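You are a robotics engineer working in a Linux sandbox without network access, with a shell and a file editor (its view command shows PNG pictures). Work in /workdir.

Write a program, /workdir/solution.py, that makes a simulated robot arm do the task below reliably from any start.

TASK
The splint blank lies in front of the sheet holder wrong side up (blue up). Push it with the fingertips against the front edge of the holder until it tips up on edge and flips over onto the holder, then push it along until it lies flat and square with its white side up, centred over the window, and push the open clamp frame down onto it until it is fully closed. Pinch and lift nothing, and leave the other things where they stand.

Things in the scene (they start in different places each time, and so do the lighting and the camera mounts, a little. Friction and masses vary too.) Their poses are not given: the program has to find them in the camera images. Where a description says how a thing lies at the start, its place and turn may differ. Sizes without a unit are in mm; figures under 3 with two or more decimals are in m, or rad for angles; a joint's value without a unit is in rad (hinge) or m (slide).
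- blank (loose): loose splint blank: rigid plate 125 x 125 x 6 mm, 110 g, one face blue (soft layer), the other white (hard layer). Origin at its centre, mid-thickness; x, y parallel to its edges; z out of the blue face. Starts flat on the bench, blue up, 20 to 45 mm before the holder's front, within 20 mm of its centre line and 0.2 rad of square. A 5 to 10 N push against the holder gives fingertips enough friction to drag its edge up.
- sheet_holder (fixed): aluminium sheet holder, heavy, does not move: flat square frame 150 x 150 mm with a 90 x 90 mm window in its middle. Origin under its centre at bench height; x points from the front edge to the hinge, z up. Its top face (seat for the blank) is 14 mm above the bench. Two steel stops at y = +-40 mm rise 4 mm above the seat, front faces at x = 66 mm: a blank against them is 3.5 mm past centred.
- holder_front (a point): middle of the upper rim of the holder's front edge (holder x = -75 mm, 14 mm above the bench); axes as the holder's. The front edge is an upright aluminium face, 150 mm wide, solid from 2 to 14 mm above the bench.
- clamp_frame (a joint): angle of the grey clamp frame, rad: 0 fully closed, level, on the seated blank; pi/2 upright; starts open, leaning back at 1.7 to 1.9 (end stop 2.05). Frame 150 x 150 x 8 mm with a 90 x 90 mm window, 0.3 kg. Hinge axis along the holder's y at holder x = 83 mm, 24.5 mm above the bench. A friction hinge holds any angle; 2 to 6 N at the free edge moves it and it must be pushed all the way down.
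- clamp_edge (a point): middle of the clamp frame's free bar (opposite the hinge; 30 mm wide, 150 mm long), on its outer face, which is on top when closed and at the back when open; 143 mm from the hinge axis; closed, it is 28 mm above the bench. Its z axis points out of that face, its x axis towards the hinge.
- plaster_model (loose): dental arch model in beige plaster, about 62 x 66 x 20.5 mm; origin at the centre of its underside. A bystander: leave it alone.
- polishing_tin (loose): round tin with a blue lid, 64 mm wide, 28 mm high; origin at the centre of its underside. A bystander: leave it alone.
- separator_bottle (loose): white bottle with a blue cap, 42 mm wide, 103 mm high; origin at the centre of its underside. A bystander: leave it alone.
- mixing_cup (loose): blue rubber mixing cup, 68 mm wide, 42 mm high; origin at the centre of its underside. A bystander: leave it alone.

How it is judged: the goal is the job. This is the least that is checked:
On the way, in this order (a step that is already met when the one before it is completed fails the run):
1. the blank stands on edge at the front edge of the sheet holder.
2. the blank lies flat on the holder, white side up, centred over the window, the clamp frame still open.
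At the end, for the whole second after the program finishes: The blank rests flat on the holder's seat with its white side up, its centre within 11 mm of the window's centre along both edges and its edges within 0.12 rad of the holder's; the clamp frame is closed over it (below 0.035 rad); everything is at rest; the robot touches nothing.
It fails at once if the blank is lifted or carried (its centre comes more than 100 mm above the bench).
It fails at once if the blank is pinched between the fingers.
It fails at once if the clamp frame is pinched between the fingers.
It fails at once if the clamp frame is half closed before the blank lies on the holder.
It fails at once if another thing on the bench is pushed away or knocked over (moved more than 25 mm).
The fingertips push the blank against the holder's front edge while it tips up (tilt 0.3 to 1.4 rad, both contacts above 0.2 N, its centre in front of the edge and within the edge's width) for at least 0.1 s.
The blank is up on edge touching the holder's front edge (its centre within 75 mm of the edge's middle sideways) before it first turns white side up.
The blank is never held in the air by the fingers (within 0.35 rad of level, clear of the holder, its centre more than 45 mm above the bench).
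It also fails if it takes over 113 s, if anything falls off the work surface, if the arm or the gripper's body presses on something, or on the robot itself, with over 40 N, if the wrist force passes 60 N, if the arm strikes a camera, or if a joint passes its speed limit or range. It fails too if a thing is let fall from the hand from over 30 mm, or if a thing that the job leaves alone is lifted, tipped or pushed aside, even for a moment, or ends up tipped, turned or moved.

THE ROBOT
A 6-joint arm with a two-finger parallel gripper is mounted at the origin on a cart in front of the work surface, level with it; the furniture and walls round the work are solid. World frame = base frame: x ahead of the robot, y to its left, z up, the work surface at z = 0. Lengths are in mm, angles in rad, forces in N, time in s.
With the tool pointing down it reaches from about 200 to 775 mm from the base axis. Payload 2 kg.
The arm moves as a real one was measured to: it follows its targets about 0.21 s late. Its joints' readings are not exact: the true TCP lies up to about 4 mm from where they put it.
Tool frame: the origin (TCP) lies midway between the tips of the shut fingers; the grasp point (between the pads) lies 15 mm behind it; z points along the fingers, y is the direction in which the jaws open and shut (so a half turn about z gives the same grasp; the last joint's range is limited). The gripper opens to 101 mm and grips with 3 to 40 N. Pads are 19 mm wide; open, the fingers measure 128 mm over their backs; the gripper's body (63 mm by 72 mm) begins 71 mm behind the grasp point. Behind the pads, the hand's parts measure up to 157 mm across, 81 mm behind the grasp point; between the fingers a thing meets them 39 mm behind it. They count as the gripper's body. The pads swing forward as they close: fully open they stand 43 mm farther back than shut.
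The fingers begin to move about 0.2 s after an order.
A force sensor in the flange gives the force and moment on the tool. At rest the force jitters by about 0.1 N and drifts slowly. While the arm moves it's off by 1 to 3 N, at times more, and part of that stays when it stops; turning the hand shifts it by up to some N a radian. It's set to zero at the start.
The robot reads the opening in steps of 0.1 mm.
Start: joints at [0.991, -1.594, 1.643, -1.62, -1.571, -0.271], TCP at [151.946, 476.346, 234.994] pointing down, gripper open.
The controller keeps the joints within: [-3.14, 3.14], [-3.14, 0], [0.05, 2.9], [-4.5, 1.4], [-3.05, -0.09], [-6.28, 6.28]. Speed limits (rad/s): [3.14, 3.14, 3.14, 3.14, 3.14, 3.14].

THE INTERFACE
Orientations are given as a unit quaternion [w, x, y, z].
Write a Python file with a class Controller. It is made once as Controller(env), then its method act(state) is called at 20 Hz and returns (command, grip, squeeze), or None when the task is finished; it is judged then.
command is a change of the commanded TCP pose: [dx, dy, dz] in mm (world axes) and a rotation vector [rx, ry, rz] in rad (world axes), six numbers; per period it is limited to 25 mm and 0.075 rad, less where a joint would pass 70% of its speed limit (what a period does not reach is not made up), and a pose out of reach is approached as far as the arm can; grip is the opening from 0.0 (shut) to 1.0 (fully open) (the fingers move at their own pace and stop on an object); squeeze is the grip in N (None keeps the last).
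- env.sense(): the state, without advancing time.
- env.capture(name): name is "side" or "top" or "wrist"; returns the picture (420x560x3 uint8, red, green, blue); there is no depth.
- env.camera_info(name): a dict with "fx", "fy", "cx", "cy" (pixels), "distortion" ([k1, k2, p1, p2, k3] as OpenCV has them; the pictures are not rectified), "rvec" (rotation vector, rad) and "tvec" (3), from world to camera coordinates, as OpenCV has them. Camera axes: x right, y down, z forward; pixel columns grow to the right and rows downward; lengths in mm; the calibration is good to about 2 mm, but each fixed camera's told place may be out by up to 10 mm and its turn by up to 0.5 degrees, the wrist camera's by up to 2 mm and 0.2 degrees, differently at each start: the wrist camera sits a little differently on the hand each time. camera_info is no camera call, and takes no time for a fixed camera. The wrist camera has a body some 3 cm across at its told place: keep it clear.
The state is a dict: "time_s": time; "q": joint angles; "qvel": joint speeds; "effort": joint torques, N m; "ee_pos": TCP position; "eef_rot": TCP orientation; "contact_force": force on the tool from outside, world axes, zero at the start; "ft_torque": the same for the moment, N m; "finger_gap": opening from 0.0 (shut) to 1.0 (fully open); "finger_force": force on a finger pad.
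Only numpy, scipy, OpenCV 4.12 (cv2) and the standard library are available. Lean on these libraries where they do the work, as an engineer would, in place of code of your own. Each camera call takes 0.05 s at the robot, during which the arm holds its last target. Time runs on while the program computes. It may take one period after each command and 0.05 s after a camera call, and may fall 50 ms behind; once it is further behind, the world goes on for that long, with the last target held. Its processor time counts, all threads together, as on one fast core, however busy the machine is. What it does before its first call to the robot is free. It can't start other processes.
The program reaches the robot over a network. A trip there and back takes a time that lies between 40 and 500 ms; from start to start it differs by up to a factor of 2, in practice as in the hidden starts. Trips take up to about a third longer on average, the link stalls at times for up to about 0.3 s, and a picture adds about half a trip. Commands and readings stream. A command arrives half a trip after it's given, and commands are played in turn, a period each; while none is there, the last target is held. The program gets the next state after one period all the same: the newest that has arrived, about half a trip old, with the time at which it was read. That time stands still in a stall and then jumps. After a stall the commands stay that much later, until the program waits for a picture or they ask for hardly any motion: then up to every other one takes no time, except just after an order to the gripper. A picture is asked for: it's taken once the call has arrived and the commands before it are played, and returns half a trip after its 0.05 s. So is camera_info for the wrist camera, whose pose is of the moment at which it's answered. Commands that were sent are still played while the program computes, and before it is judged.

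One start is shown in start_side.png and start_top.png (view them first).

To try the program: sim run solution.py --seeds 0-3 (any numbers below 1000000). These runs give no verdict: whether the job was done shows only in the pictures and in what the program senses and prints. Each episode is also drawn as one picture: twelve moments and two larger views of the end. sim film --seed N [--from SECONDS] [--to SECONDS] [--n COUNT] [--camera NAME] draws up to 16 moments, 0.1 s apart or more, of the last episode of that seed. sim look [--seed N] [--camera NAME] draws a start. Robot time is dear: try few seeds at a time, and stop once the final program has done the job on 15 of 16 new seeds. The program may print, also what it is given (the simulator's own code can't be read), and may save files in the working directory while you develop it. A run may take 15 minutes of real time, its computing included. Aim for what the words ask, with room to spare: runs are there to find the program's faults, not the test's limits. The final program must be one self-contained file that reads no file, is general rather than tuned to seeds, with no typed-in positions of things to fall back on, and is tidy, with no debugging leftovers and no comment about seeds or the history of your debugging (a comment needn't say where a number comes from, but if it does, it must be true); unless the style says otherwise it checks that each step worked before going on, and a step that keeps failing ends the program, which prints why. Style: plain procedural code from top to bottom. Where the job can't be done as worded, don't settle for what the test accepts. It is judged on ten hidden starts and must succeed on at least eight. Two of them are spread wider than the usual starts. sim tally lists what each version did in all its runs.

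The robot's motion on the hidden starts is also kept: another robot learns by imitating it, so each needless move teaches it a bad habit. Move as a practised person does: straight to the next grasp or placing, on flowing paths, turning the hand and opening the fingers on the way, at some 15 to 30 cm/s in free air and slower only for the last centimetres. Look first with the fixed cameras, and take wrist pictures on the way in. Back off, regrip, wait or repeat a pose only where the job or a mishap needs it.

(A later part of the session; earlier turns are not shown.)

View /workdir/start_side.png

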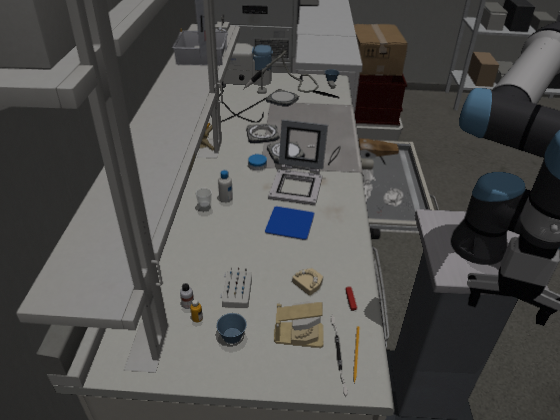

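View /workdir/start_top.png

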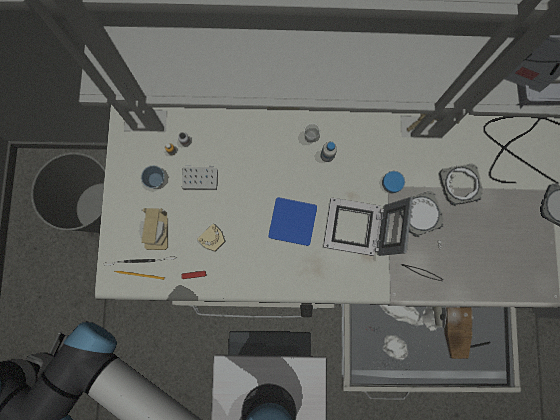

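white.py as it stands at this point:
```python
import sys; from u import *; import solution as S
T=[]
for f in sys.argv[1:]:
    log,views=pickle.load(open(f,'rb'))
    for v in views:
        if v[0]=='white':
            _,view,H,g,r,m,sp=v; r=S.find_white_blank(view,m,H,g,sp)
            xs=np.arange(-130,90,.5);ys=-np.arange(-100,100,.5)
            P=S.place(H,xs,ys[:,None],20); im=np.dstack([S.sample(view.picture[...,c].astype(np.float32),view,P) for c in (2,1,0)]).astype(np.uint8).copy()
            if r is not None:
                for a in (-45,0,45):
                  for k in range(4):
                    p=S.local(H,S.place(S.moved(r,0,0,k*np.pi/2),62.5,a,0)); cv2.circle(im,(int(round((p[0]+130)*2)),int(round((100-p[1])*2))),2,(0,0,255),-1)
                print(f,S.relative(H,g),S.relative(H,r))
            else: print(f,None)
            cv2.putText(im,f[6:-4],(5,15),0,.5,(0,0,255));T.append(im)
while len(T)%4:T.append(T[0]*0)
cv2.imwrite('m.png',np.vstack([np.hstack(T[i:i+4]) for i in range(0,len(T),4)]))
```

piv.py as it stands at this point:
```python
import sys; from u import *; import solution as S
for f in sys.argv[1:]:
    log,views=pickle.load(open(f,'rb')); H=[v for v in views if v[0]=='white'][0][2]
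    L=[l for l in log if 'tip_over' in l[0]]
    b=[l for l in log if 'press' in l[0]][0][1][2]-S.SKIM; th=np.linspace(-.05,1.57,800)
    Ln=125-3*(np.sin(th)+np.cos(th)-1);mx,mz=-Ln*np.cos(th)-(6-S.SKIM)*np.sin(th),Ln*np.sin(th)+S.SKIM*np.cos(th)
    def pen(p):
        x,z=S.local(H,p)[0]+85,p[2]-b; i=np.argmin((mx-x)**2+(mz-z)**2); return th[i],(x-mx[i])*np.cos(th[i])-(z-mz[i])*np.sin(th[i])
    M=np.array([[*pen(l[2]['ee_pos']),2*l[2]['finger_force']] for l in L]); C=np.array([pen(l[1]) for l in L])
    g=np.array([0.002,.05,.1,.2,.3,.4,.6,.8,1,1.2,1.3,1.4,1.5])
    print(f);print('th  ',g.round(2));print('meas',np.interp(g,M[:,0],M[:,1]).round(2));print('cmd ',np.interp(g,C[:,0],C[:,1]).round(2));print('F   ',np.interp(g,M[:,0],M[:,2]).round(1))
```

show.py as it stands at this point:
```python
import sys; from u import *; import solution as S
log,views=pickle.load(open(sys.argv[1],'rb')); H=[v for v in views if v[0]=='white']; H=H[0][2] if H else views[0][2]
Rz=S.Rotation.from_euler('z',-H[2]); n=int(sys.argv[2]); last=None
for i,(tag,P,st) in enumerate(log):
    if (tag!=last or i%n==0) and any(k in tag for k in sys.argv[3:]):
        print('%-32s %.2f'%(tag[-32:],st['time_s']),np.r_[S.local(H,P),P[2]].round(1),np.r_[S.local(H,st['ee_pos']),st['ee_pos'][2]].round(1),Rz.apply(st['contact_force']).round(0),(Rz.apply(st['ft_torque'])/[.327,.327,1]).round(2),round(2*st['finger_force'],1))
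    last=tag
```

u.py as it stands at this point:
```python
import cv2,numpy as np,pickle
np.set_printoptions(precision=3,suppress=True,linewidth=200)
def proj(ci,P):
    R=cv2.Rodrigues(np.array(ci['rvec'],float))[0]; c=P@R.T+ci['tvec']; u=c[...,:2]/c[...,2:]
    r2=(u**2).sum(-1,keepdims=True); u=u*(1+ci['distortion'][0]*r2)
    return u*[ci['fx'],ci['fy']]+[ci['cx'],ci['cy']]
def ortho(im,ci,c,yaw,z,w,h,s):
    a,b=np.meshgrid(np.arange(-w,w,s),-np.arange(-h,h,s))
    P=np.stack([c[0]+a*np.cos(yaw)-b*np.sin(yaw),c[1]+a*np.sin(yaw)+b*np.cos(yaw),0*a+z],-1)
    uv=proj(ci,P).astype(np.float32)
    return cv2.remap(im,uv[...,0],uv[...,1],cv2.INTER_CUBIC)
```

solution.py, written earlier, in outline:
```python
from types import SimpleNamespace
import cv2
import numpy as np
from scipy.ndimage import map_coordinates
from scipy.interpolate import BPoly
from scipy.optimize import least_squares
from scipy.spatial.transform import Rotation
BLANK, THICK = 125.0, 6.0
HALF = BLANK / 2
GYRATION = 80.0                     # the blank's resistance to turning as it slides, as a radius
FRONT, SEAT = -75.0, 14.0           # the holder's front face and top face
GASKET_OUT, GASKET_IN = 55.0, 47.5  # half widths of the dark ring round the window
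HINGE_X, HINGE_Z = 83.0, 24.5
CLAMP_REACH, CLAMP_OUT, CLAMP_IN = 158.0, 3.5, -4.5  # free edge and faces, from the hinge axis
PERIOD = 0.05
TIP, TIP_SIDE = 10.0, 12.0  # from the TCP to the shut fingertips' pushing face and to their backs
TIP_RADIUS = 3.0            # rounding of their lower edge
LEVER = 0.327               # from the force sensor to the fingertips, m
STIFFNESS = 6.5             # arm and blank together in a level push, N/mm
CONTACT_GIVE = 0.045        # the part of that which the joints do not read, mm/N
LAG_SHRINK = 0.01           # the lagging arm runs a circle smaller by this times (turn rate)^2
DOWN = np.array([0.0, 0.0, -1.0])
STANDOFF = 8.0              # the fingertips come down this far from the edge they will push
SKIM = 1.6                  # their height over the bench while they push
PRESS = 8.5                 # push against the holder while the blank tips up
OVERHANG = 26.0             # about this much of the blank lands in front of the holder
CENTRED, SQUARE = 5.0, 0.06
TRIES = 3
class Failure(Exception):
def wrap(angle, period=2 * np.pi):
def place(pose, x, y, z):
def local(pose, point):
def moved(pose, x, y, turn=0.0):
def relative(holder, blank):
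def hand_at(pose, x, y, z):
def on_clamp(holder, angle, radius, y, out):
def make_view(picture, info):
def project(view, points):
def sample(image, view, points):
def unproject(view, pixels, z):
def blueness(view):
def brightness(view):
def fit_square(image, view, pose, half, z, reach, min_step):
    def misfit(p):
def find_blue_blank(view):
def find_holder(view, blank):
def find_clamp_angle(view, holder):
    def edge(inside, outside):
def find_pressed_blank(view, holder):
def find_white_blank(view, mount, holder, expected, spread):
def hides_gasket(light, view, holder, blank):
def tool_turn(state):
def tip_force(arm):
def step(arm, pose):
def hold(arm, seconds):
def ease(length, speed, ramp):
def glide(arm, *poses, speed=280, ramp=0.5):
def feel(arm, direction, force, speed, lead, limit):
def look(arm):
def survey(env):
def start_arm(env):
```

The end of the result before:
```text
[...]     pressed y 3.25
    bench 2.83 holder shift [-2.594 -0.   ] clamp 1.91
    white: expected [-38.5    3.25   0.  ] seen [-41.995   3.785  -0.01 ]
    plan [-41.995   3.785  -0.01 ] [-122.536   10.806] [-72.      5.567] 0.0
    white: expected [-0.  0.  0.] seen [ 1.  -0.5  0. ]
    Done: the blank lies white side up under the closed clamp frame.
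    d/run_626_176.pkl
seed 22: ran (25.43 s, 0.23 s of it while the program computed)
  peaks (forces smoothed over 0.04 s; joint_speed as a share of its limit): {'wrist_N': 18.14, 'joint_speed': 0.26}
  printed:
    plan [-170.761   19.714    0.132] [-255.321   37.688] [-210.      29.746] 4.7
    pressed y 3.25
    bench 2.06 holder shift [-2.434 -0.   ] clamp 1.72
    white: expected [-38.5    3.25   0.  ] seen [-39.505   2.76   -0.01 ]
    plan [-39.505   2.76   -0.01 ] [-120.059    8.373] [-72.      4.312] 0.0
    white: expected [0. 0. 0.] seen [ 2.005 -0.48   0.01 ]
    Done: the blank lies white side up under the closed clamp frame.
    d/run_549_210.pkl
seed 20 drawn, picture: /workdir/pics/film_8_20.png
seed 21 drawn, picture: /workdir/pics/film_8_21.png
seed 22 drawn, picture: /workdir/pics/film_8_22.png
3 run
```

```bash
cd /workdir; R="d/run_472_183.pkl d/run_626_176.pkl d/run_549_210.pkl"; python3 white.py $R; python3 piv.py $R; python3 show.py d/run_472_183.pkl 3 push press
```

View /workdir/m.png

View /workdir/pics/film_8_20.png

```text
d/run_472_183.pkl [-38.5  -0.5   0. ] [-39.5  -1.    0. ]
d/run_472_183.pkl [0. 0. 0.] [ 1. -0.  0.]
d/run_626_176.pkl [-38.5    3.25   0.  ] [-41.995   3.785  -0.01 ]
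d/run_626_176.pkl [-0.  0.  0.] [ 1.  -0.5  0. ]
d/run_549_210.pkl [-38.5    3.25   0.  ] [-39.505   2.76   -0.01 ]
d/run_549_210.pkl [0. 0. 0.] [ 2.005 -0.48   0.01 ]
d/run_472_183.pkl
th   [0.   0.05 0.1  0.2  0.3  0.4  0.6  0.8  1.   1.2  1.3  1.4  1.5 ]
meas [0.4  0.4  0.41 0.42 0.45 0.47 0.47 0.45 0.38 0.32 0.33 0.31 0.28]
cmd  [1.4  1.23 1.04 0.87 0.87 0.89 0.87 0.78 0.66 0.54 0.48 0.43 0.4 ]
F    [ 7.5  6.8  6.4  6.8  7.5  8.1  9.1  9.8 10.4  9.6  8.8  8.2  7.2]
d/run_626_176.pkl
th   [0.   0.05 0.1  0.2  0.3  0.4  0.6  0.8  1.   1.2  1.3  1.4  1.5 ]
meas [0.32 0.34 0.4  0.45 0.5  0.56 0.62 0.65 0.67 0.68 0.74 0.74 0.74]
cmd  [1.41 1.27 1.1  0.95 0.96 0.99 1.03 1.04 1.02 1.   0.99 1.   1.01]
F    [6.8 6.1 5.4 5.4 5.5 5.6 5.8 6.1 6.4 6.5 6.1 6.1 6.1]
d/run_549_210.pkl
th   [0.   0.05 0.1  0.2  0.3  0.4  0.6  0.8  1.   1.2  1.3  1.4  1.5 ]
meas [0.33 0.36 0.4  0.45 0.46 0.52 0.55 0.57 0.53 0.49 0.49 0.49 0.41]
cmd  [1.42 1.26 1.08 0.92 0.92 0.95 0.96 0.92 0.84 0.76 0.72 0.7  0.68]
F    [7.2 6.3 5.8 6.  6.6 7.  7.7 8.3 8.7 8.1 7.8 7.7 7.5]
push_to_holder/touch_bench/glide 3.59 [-234.8  -12.5  199.9] [-235.5  -13.   200. ] [ 1. -2.  0.] [-0.02 -0.1  -0.03] 0.0
push_to_holder/touch_bench/glide 3.70 [-235.1  -13.   197.4] [-235.1  -12.6  200. ] [ 0. -1.  1.] [ 0.   -0.08 -0.02] 0.0
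push_to_holder/touch_bench/glide 3.85 [-236.7  -16.   182.2] [-234.9  -12.5  199.9] [ 1. -2.  1.] [-0.   -0.07 -0.02] 0.0
push_to_holder/touch_bench/glide 4.00 [-239.5  -21.3  154.2] [-235.1  -12.9  197.5] [ 0. -1.  1.] [ 0.01 -0.09 -0.02] 0.0
push_to_holder/touch_bench/glide 4.14 [-242.3  -26.7  123.5] [-236.1  -14.8  187. ] [ 1. -1.  1.] [ 0.07 -0.09 -0.01] 0.0
push_to_holder/touch_bench/glide 4.29 [-244.7  -31.4   92.6] [-238.3  -18.7  164.7] [-0. -2.  1.] [ 0.02 -0.05 -0.02] 0.0
push_to_holder/touch_bench/glide 4.45 [-246.8  -35.3   61.7] [-241.1  -23.9  134.7] [ 0. -1.  0.] [-0.02 -0.03 -0.02] 0.0
push_to_holder/touch_bench/glide 4.60 [-248.2  -38.    31.4] [-243.6  -28.5  104.5] [ 0. -1. -0.] [-0.05 -0.05 -0.02] 0.0
push_to_holder/touch_bench/glide 4.75 [-248.6  -38.8   10.5] [-245.7  -32.6   73.6] [ 0. -1.  1.] [-0.02 -0.02 -0.02] 0.0
push_to_holder/touch_bench/glide 4.90 [-248.7  -38.9    4.7] [-247.4  -35.8   43.6] [ 0. -2. -0.] [-0.04 -0.07 -0.02] 0.0
/push_to_holder/touch_bench/feel 5.00 [-248.7  -38.9    4.3] [-248.   -37.3   26.9] [ 0. -2.  0.] [-0.07 -0.04 -0.02] 0.0
/push_to_holder/touch_bench/feel 5.04 [-248.7  -38.9    4.2] [-248.2  -37.7   21.4] [ 0. -2.  0.] [-0.01 -0.06 -0.02] 0.0
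/push_to_holder/touch_bench/feel 5.19 [-248.7  -38.9    3.6] [-248.5  -38.7    9.5] [ 1. -2.  0.] [-0.   -0.08 -0.02] 0.0
/push_to_holder/touch_bench/feel 5.33 [-248.7  -38.9    3.2] [-248.6  -38.8    5.7] [ 0. -1.  1.] [ 0.01 -0.03 -0.01] 0.0
/push_to_holder/touch_bench/feel 5.49 [-248.7  -38.9    3.2] [-248.7  -38.9    4.1] [ 0. -2.  1.] [-0.01 -0.04 -0.02] 0.0
/push_to_holder/touch_bench/feel 5.64 [-248.7  -38.9    2.7] [-248.7  -38.9    3.5] [-0. -1.  1.] [ 0.   -0.07 -0.01] 0.0
/push_to_holder/touch_bench/feel 5.80 [-248.7  -38.9    2.2] [-248.7  -38.9    3.2] [ 0. -2.  0.] [-0.05 -0.02 -0.01] 0.0
/push_to_holder/touch_bench/feel 5.95 [-248.7  -38.9    1.7] [-248.7  -38.9    2.8] [ 1. -2.  0.] [-0.02 -0.04 -0.03] 0.0
/push_to_holder/touch_bench/feel 6.10 [-248.7  -38.9    1.2] [-248.7  -38.9    2.3] [-0. -2.  0.] [-0.08 -0.04 -0.02] 0.0
/push_to_holder/touch_bench/feel 6.25 [-248.7  -38.9    0.7] [-248.7  -38.9    1.8] [ 0. -2.  1.] [ 0.02 -0.07 -0.02] 0.0
/push_to_holder/touch_bench/feel 6.39 [-248.7  -38.9    0.3] [-248.6  -38.9    1.4] [ 0. -1.  1.] [-0.02 -0.04 -0.01] 0.0
flip/push_to_holder/glide        6.50 [-248.7  -38.9    1.5] [-248.7  -38.8    1.2] [-0. -4.  7.] [-2.45  0.23 -0.03] 6.7
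flip/push_to_holder/glide        6.54 [-248.7  -38.9    2.8] [-248.7  -38.8    1.1] [ 0. -6. 11.] [-4.25  0.39 -0.03] 10.6
flip/push_to_holder/glide        6.70 [-247.9  -38.2    2.8] [-248.6  -38.7    1.1] [-0. -9. 18.] [-8.    0.59 -0.02] 17.9
flip/push_to_holder/glide        6.85 [-244.   -34.9    2.8] [-248.6  -38.8    1.8] [ 1. -1.  0.] [-0.04 -0.04 -0.02] 0.0
flip/push_to_holder/glide        6.99 [-238.5  -30.3    2.8] [-248.   -38.3    2.5] [ 0. -2.  1.] [-0.09  0.03 -0.02] 0.0
flip/push_to_holder/glide        7.15 [-233.   -25.6    2.8] [-245.1  -35.8    2.8] [ 0. -2.  0.] [-0.07  0.02 -0.02] 0.0
flip/push_to_holder/glide        7.30 [-227.5  -20.9    2.8] [-240.5  -31.9    2.8] [-1. -2.  0.] [-0.14  0.26 -0.01] 0.3
flip/push_to_holder/glide        7.45 [-222.   -16.2    2.8] [-235.2  -27.4    2.9] [-0. -1.  1.] [-0.12  0.26 -0.  ] 0.3
flip/push_to_holder/glide        7.59 [-216.5  -11.5    2.8] [-230.1  -23.     2.8] [ 0. -2. -0.] [-0.15  0.23 -0.02] 0.3
flip/push_to_holder/glide        7.74 [-211.2   -7.1    2.8] [-224.6  -18.3    2.9] [-0. -2.  0.] [-0.11  0.28 -0.01] 0.3
flip/push_to_holder/glide        7.89 [-208.4   -4.7    2.8] [-219.   -13.6    2.9] [-0. -2.  0.] [-0.19  0.22 -0.02] 0.3
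flip/push_to_holder/feel         8.05 [-207.9   -4.5    2.8] [-213.5   -8.9    2.9] [-1. -2.  0.] [-0.17  0.2  -0.01] 0.3
flip/push_to_holder/feel         8.19 [-207.2   -4.5    2.8] [-210.2   -6.1    2.8] [-1. -2.  1.] [-0.42  0.59 -0.02] 0.7
flip/press                       8.28 [-208.6   -4.5    2.8] [-209.6   -5.4    2.8] [-7. -5.  5.] [-2.89  6.89 -0.06] 7.0
flip/press/look/look/hold        8.33 [-208.6   -4.5    2.8] [-209.5   -5.2    2.8] [-9. -6.  6.] [-3.75  9.16 -0.09] 9.3
flip/press/look/look/hold        8.49 [-208.6   -4.5    2.8] [-209.4   -5.     2.7] [-14.  -7.   8.] [-5.67 13.84 -0.1 ] 14.1
flip/press                       8.88 [-208.6   -4.5    2.8] [-209.6   -4.8    2.8] [-8. -5.  5.] [-3.37  8.29 -0.07] 8.4
flip/press                       8.93 [-208.6   -4.6    2.8] [-209.6   -4.7    2.8] [-8. -5.  5.] [-3.34  8.21 -0.07] 8.3
flip/press                       9.07 [-208.6   -4.7    2.8] [-209.6   -4.7    2.8] [-8. -5.  5.] [-3.28  8.12 -0.07] 8.2
flip/press                       9.21 [-208.6   -4.8    2.8] [-209.6   -4.8    2.8] [-8. -4.  4.] [-2.87  8.09 -0.07] 8.2
```

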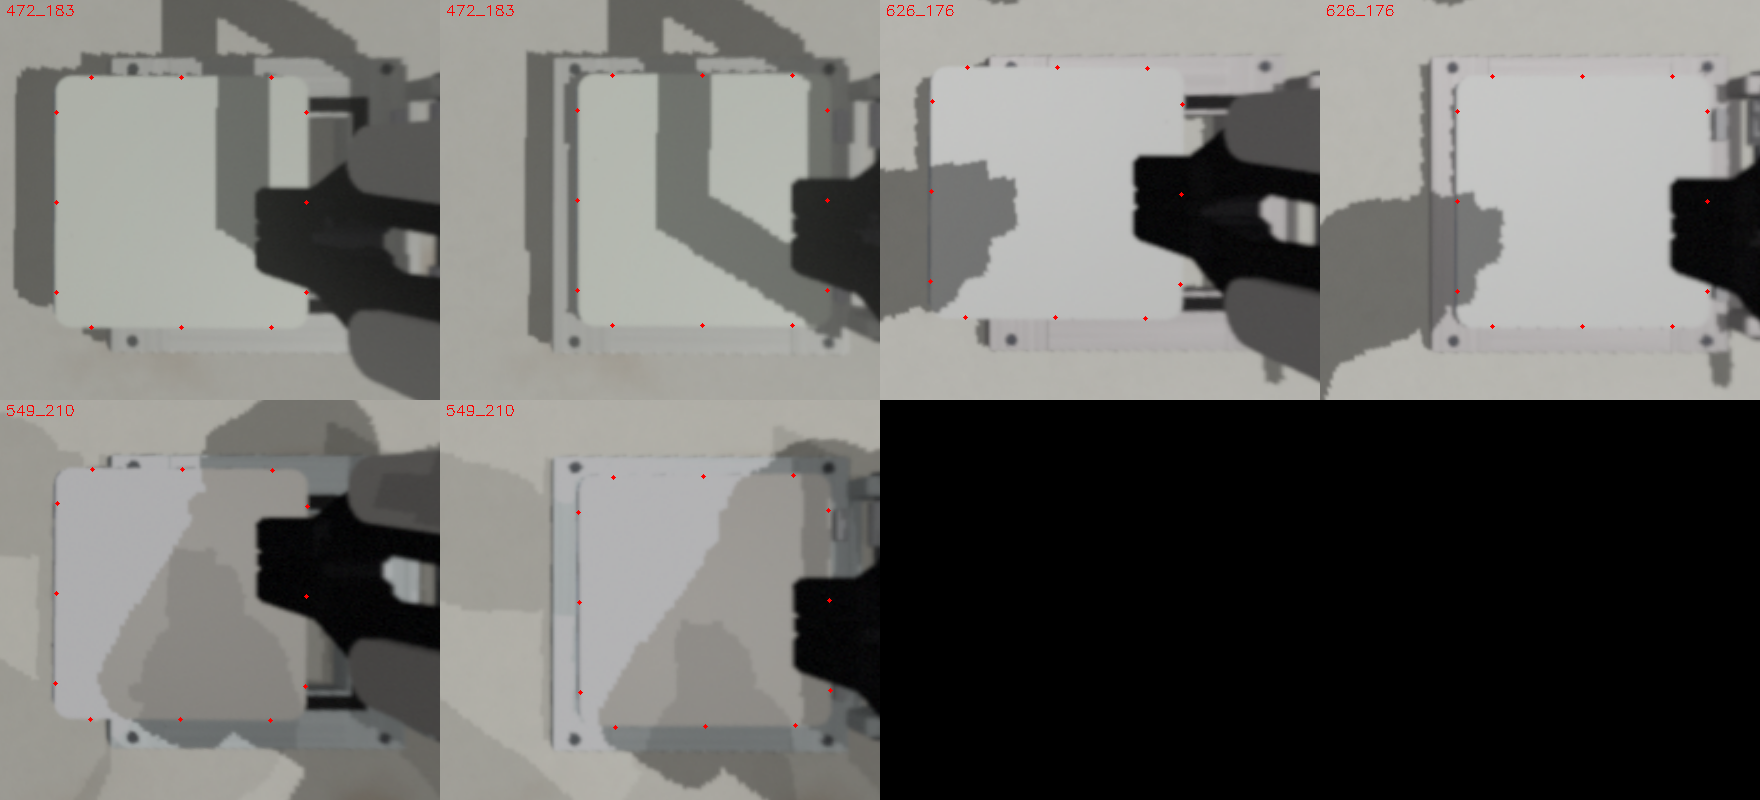

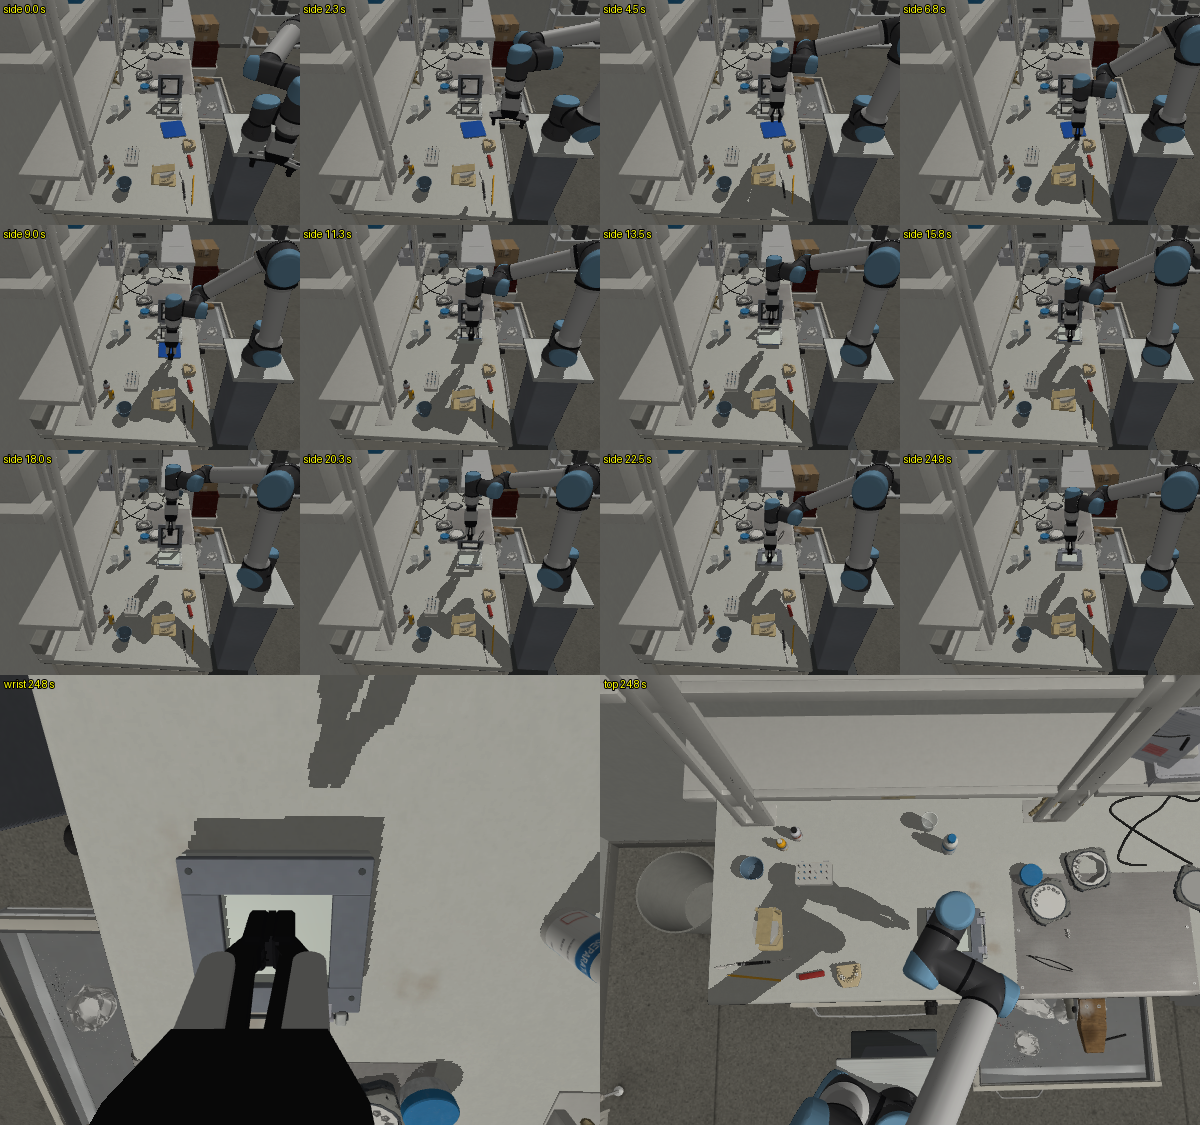

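```bash
cd /workdir; cat > fc.py <<'E'
import sys; from u import *; import solution as S
for f in sys.argv[1:]:
    log,views=pickle.load(open(f,'rb')); H0=[v for v in views if v[0]=='plan'][0][2]; H=[v for v in views if v[0]=='white'][0][2]
    v=[v for v in views if v[0]=='wrist'][0][1]; B=S.find_blue_blank(v); lie=S.relative(H0,B)
    seen=S.fit_square(-S.brightness(v),v,H0,55,14,7,.15)
    L=[l for l in log if l[0].endswith('push_to_holder/glide')][8:]
    X=np.array([[*S.local(H0,l[2]['ee_pos']),l[2]['finger_force']] for l in L]); k=np.nonzero(X[:,2]>0.02)[0]; k=k[k>2][0]
    def clear(p): return -62.5-max(S.local(lie,[p[0]+10,p[1]+s])[0] for s in(-10,10))
    C=[l for l in log if l[0].endswith('close_clamp')]; Y=np.array([[S.local(H,l[2]['ee_pos'])[0],l[2]['finger_force']] for l in C]); j=np.nonzero(Y[:,1]>0.02)[0][0]
    ang=np.pi/2+np.arcsin((Y[j-1:j+1,0]-10-83-3.3)/158)
    print(f,'first contact clearance %.1f..%.1f'%(clear(X[k-1]),clear(X[k])),'wall shift %.1f'%S.local(H0,H)[0],'wrist holder %.1f'%S.local(H0,seen)[0],'clamp seen %.2f touched'%views[0][3],ang.round(2),'max tip',round(2*max(l[2]['finger_force'] for l in log),1), 'free', round(2*np.median(X[k:,2]),2),'max slide',round(2*X[k:,2].max(),1))
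E
python3 fc.py d/run_472_183.pkl d/run_626_176.pkl d/run_549_210.pkl; sim film --seed 21 --from 10.5 --to 13.5 --n 12 --camera side
```

```text
d/run_472_183.pkl first contact clearance 4.9..3.6 wall shift -5.3 wrist holder 1.1 clamp seen 1.83 touched [1.86 1.83] max tip 20.7 free 0.3 max slide 0.4
d/run_626_176.pkl first contact clearance 2.2..0.7 wall shift -2.6 wrist holder 1.7 clamp seen 1.91 touched [1.91 1.88] max tip 14.5 free 0.22 max slide 0.7
d/run_549_210.pkl first contact clearance 2.7..0.8 wall shift -2.4 wrist holder 1.5 clamp seen 1.72 touched [1.73 1.7 ] max tip 17.2 free 0.25 max slide 0.4
picture: /workdir/pics/part_2_21.png
```

View /workdir/pics/part_2_21.png

```bash
cd /workdir; python3 show.py d/run_626_176.pkl 2 tip_over look_on | tail -32; cat solution.py | sed -n '/^def look(/,/^def trim/p'
```

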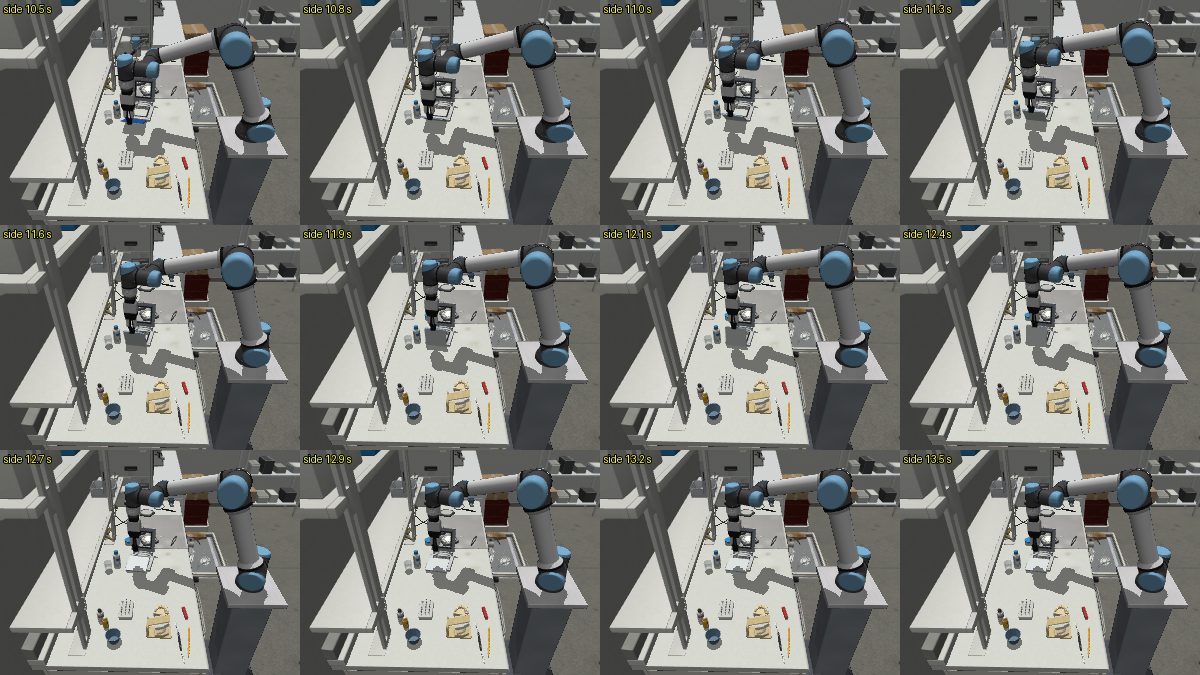

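```text
flip/tip_over/tip_over           10.05 [-195.    11.    63.2] [-206.3   11.    34. ] [-6.  0.  0.] [-0.36  5.41 -0.01] 5.4
flip/tip_over/tip_over           10.16 [-190.8   11.    70.3] [-204.    11.    42.6] [-5. -1.  1.] [-0.5   5.46 -0.  ] 5.5
flip/tip_over/tip_over           10.24 [-186.2   11.    77.2] [-201.8   11.1   49.1] [-5. -0.  2.] [-0.55  5.43 -0.01] 5.5
flip/tip_over/tip_over           10.35 [-181.2   11.    83.8] [-198.3   11.1   57.4] [-6. -1.  2.] [-0.58  5.37 -0.01] 5.7
flip/tip_over/tip_over           10.45 [-175.7   11.    89.9] [-194.5   11.1   64.9] [-6. -0.  2.] [-0.57  5.33  0.  ] 5.8
flip/tip_over/tip_over           10.55 [-169.8   11.    95.7] [-190.3   11.2   72. ] [-6.  0.  3.] [-0.53  5.2  -0.  ] 5.8
flip/tip_over/tip_over           10.65 [-163.5   11.   101. ] [-185.6   11.2   78.8] [-6. -0.  4.] [-0.51  5.   -0.03] 5.9
flip/tip_over/tip_over           10.75 [-156.8   11.   105.9] [-180.4   11.2   85.3] [-6. -0.  4.] [-0.47  4.81 -0.  ] 5.9
flip/tip_over/tip_over           10.86 [-149.8   10.9  110.3] [-174.3   11.2   91.9] [-5. -0.  4.] [-0.42  4.64 -0.01] 6.1
flip/tip_over/tip_over           10.94 [-142.5   10.9  114.3] [-169.3   11.3   96.6] [-5. -0.  4.] [-0.42  4.43 -0.04] 6.2
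flip/tip_over/tip_over           11.05 [-134.9   10.9  117.7] [-162.3   11.3  102.4] [-5. -1.  5.] [-0.47  4.1  -0.01] 6.3
flip/tip_over/tip_over           11.15 [-127.    10.9  120.6] [-155.5   11.3  107.2] [-4.  0.  4.] [-0.44  3.82 -0.01] 6.4
flip/tip_over/tip_over           11.23 [-119.    10.9  123. ] [-149.6   11.3  110.8] [-4. -1.  4.] [-0.44  3.43 -0.01] 6.5
flip/tip_over/tip_over           11.34 [-110.7   10.9  124.8] [-141.6   11.3  115. ] [-4. -0.  5.] [-0.42  3.01 -0.01] 6.5
flip/tip_over/tip_over           11.44 [-102.4   10.9  126. ] [-133.9   11.3  118.4] [-3. -0.  5.] [-0.48  2.47  0.01] 6.5
flip/tip_over/tip_over           11.54 [-93.9  10.9 126.7] [-125.9   11.3  121.2] [-3.  0.  5.] [-0.45  1.82 -0.01] 6.1
flip/tip_over/tip_over           11.65 [-85.8  10.9 126.9] [-117.1   11.3  123.7] [-2. -0.  5.] [-0.5   1.39 -0.01] 6.1
flip/tip_over/tip_over           11.75 [-78.2  10.9 126.7] [-108.8   11.3  125.3] [-2. -0.  6.] [-0.55  0.97 -0.  ] 6.2
flip/tip_over/tip_over           11.85 [-70.7  10.9 126. ] [-100.4   11.3  126.5] [-1. -1.  7.] [-0.66  0.48  0.01] 6.3
flip/tip_over/tip_over           11.95 [-63.3  10.9 124.6] [-92.1  11.3 127.1] [-0. -0.  6.] [-0.48 -0.01  0.  ] 5.4
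flip/tip_over/tip_over           12.06 [-56.2  10.9 123.3] [-83.5  11.3 127.2] [-1.  0.  7.] [-0.22  0.02  0.01] 5.9
flip/tip_over/tip_over           12.15 [-50.2  10.9 122.1] [-76.5  11.3 126.9] [-1. -0.  6.] [-0.07 -0.45 -0.01] 6.3
flip/tip_over/tip_over           12.25 [-45.9  10.9 121. ] [-68.9  11.4 126. ] [0. 0. 7.] [-0.04 -1.07 -0.01] 6.4
flip/tip_over/tip_over           12.35 [-43.7  10.9 120.4] [-61.6  11.3 124.8] [0. 0. 4.] [ 0.24 -1.04 -0.  ] 4.0
flip/tip_over/tip_over           12.43 [-42.9  10.9 120.1] [-56.1  11.1 123.6] [1. 1. 2.] [ 0.2  -0.75  0.  ] 1.6
flip/tip_over/tip_over           12.54 [-42.7  10.9 120.1] [-50.4  10.9 122.1] [-0.  0.  0.] [-0.08 -0.21  0.  ] 0.0
ip/look_on_holder/look/look/hold 12.59 [-42.7  10.9 120.1] [-48.3  10.9 121.5] [-0.  1.  0.] [-0.05 -0.2  -0.  ] 0.0
ip/look_on_holder/look/look/hold 12.65 [-42.7  10.9 120.1] [-46.5  10.9 121.1] [ 0. -0. -0.] [ 0.   -0.13 -0.02] 0.0
ip/look_on_holder/look/look/hold 12.75 [-42.7  10.9 120.1] [-44.4  10.9 120.5] [-1.  0.  0.] [-0.03 -0.16 -0.  ] 0.0
re/look_on_holder/look/look/hold 16.60 [-10.   -0.  152.8] [-25.3   2.2 128.9] [-0.  1.  1.] [-0.   -0.25 -0.01] 0.0
re/look_on_holder/look/look/hold 16.64 [-10.   -0.  152.8] [-21.6   1.8 134.6] [0. 0. 1.] [-0.06 -0.27  0.  ] 0.0
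re/look_on_holder/look/look/hold 16.74 [-10.   -0.  152.8] [-15.4   1.  144.4] [ 0. -0.  1.] [-0.05 -0.26 -0.  ] 0.0
def look(arm):
    """A wrist view from where the arm comes to rest."""
    yield from hold(arm, 0.25)
    picture = arm.env.capture("wrist")
    arm.state = arm.env.sense()
    hand, mount = tool_turn(arm.state), arm.mount
    return SimpleNamespace(picture=picture, matrix=mount.matrix, distortion=mount.distortion,
                           turn=hand * mount.turn, eye=arm.state["ee_pos"] + hand.apply(mount.eye))


# ---------------------------------------------------------------- the steps of the job

def survey(env):
    """Holder, blank and clamp angle from the top camera."""
    for _ in range(TRIES):
        view = make_view(env.capture("top"), env.camera_info("top"))
        blank = find_blue_blank(view)
        holder = None if blank is None else find_holder(view, blank)
        if holder is not None:
            return holder, blank, find_clamp_angle(view, holder)
    raise Failure("the top camera does not show the blank in front of the holder")


def start_arm(env):
    """The arm's record: commanded pose and grip, last state, wrist camera in the tool frame."""
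    mount = make_view(None, env.camera_info("wrist"))
    state = env.sense()
    hand = tool_turn(state)
    mount.turn, mount.eye = hand.inv() * mount.turn, hand.inv().apply(mount.eye - state["ee_pos"])
    ahead = hand.apply([-1, 0, 0])
    pose = np.append(state["ee_pos"], np.arctan2(ahead[1], ahead[0]))
    return SimpleNamespace(env=env, state=state, pose=pose, grip=1.0, mount=mount)


def look_closer(arm, holder, blank):
    """Go over the blank's rear edge and find holder and blank again, between the open fingers."""
    arm.grip = 1.0
    lie = relative(holder, blank)
    yield from glide(arm, hand_at(holder, lie[0] - HALF - 10, lie[1] / 2, 200))
    for _ in range(TRIES):
        view = yield from look(arm)
        blank = find_blue_blank(view)
        if blank is None:
            continue
        seen = np.array([*(blank[:2] - moved(holder, *lie)[:2] + holder[:2]), holder[2]])
        for reach in (9, 4):
            if seen is not None:
                seen = fit_square(-brightness(view), view, seen, GASKET_OUT, SEAT, reach, 0.15)
        if seen is not None:
            # This view of the holder is a slanting one: the top camera judges its distance better.
            holder = moved(seen, local(seen, blank)[0] - lie[0], 0)
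            return holder, moved(holder, *relative(holder, blank))
    raise Failure("the wrist camera does not show the blank in front of the holder")


def touch_bench(arm, pose):
    """Come down at the pose's place with the fingers shut; the bench's height as the arm reads it."""
    arm.grip = 0.0
    yield from glide(arm, np.r_[pose[:2], 70, pose[3]], np.r_[pose[:2], 4.5, pose[3]], speed=220)
    if not (yield from feel(arm, DOWN, 0.5, speed=3.5, lead=1.3, limit=11)):
        raise Failure("the fingertips did not find the bench")
    return arm.state["ee_pos"][2] + 0.02 * tip_force(arm)


def plan_push(holder, blank, goal_x, max_slant, max_side):
    """A straight push on the blank's rear edge that takes its centre to goal_x in the holder's frame.

    The push slants towards the centre line, and acts so far off the edge's middle that the
    blank turns square on the way. Returns, in the holder's frame, where the fingertips start
    and end, and the y at which the blank should arrive.
    """
    x, y, skew = lie = relative(holder, blank)
    travel = max(goal_x - x, 1.0)
    shift = np.clip(-y, -max_slant * travel, max_slant * travel)
    turning = GYRATION ** 2 * skew / travel
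    turning -= np.clip(turning, -TIP, TIP)  # a skew edge meets the fingertips' corner first
    side = np.clip(turning - HALF * shift / travel, -max_side, max_side)
    touch = place(lie, -HALF, side, 0)[:2] - [TIP * (1 + abs(skew)), 0]
    end = np.array([goal_x - HALF - TIP, y + shift + side])
    start = touch - STANDOFF * (end - touch) / max(end[0] - touch[0], STANDOFF)
    return start, end, y + shift


def push_to_holder(arm, holder, blank):
    """Push the blank square against the holder's front. Returns its y there and the bench's height."""
    start, end, offset = plan_push(holder, blank, FRONT - HALF, max_slant=0.45, max_side=25)
    bench = yield from touch_bench(arm, hand_at(holder, *start, 0))
    yield from glide(arm, hand_at(holder, *start, bench + SKIM), speed=30, ramp=0.05)
    yield from glide(arm, hand_at(holder, end[0] - 3.5, end[1], bench + SKIM), speed=50, ramp=0.4)
    arm.moment = arm.state["ft_torque"]
    if not (yield from feel(arm, place((0, 0, holder[2]), 1, 0, 0), 3.0, speed=5, lead=2.2, limit=12)):
        raise Failure("the blank did not come up against the holder")
    return offset, bench


def side_force(arm, holder):
    """Force on the fingertips along the holder's y axis, from the moment, which drifts little."""
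    return local((0, 0, holder[2]), arm.state["ft_torque"] - arm.moment)[0] / LEVER


def trim(arm, holder):
```

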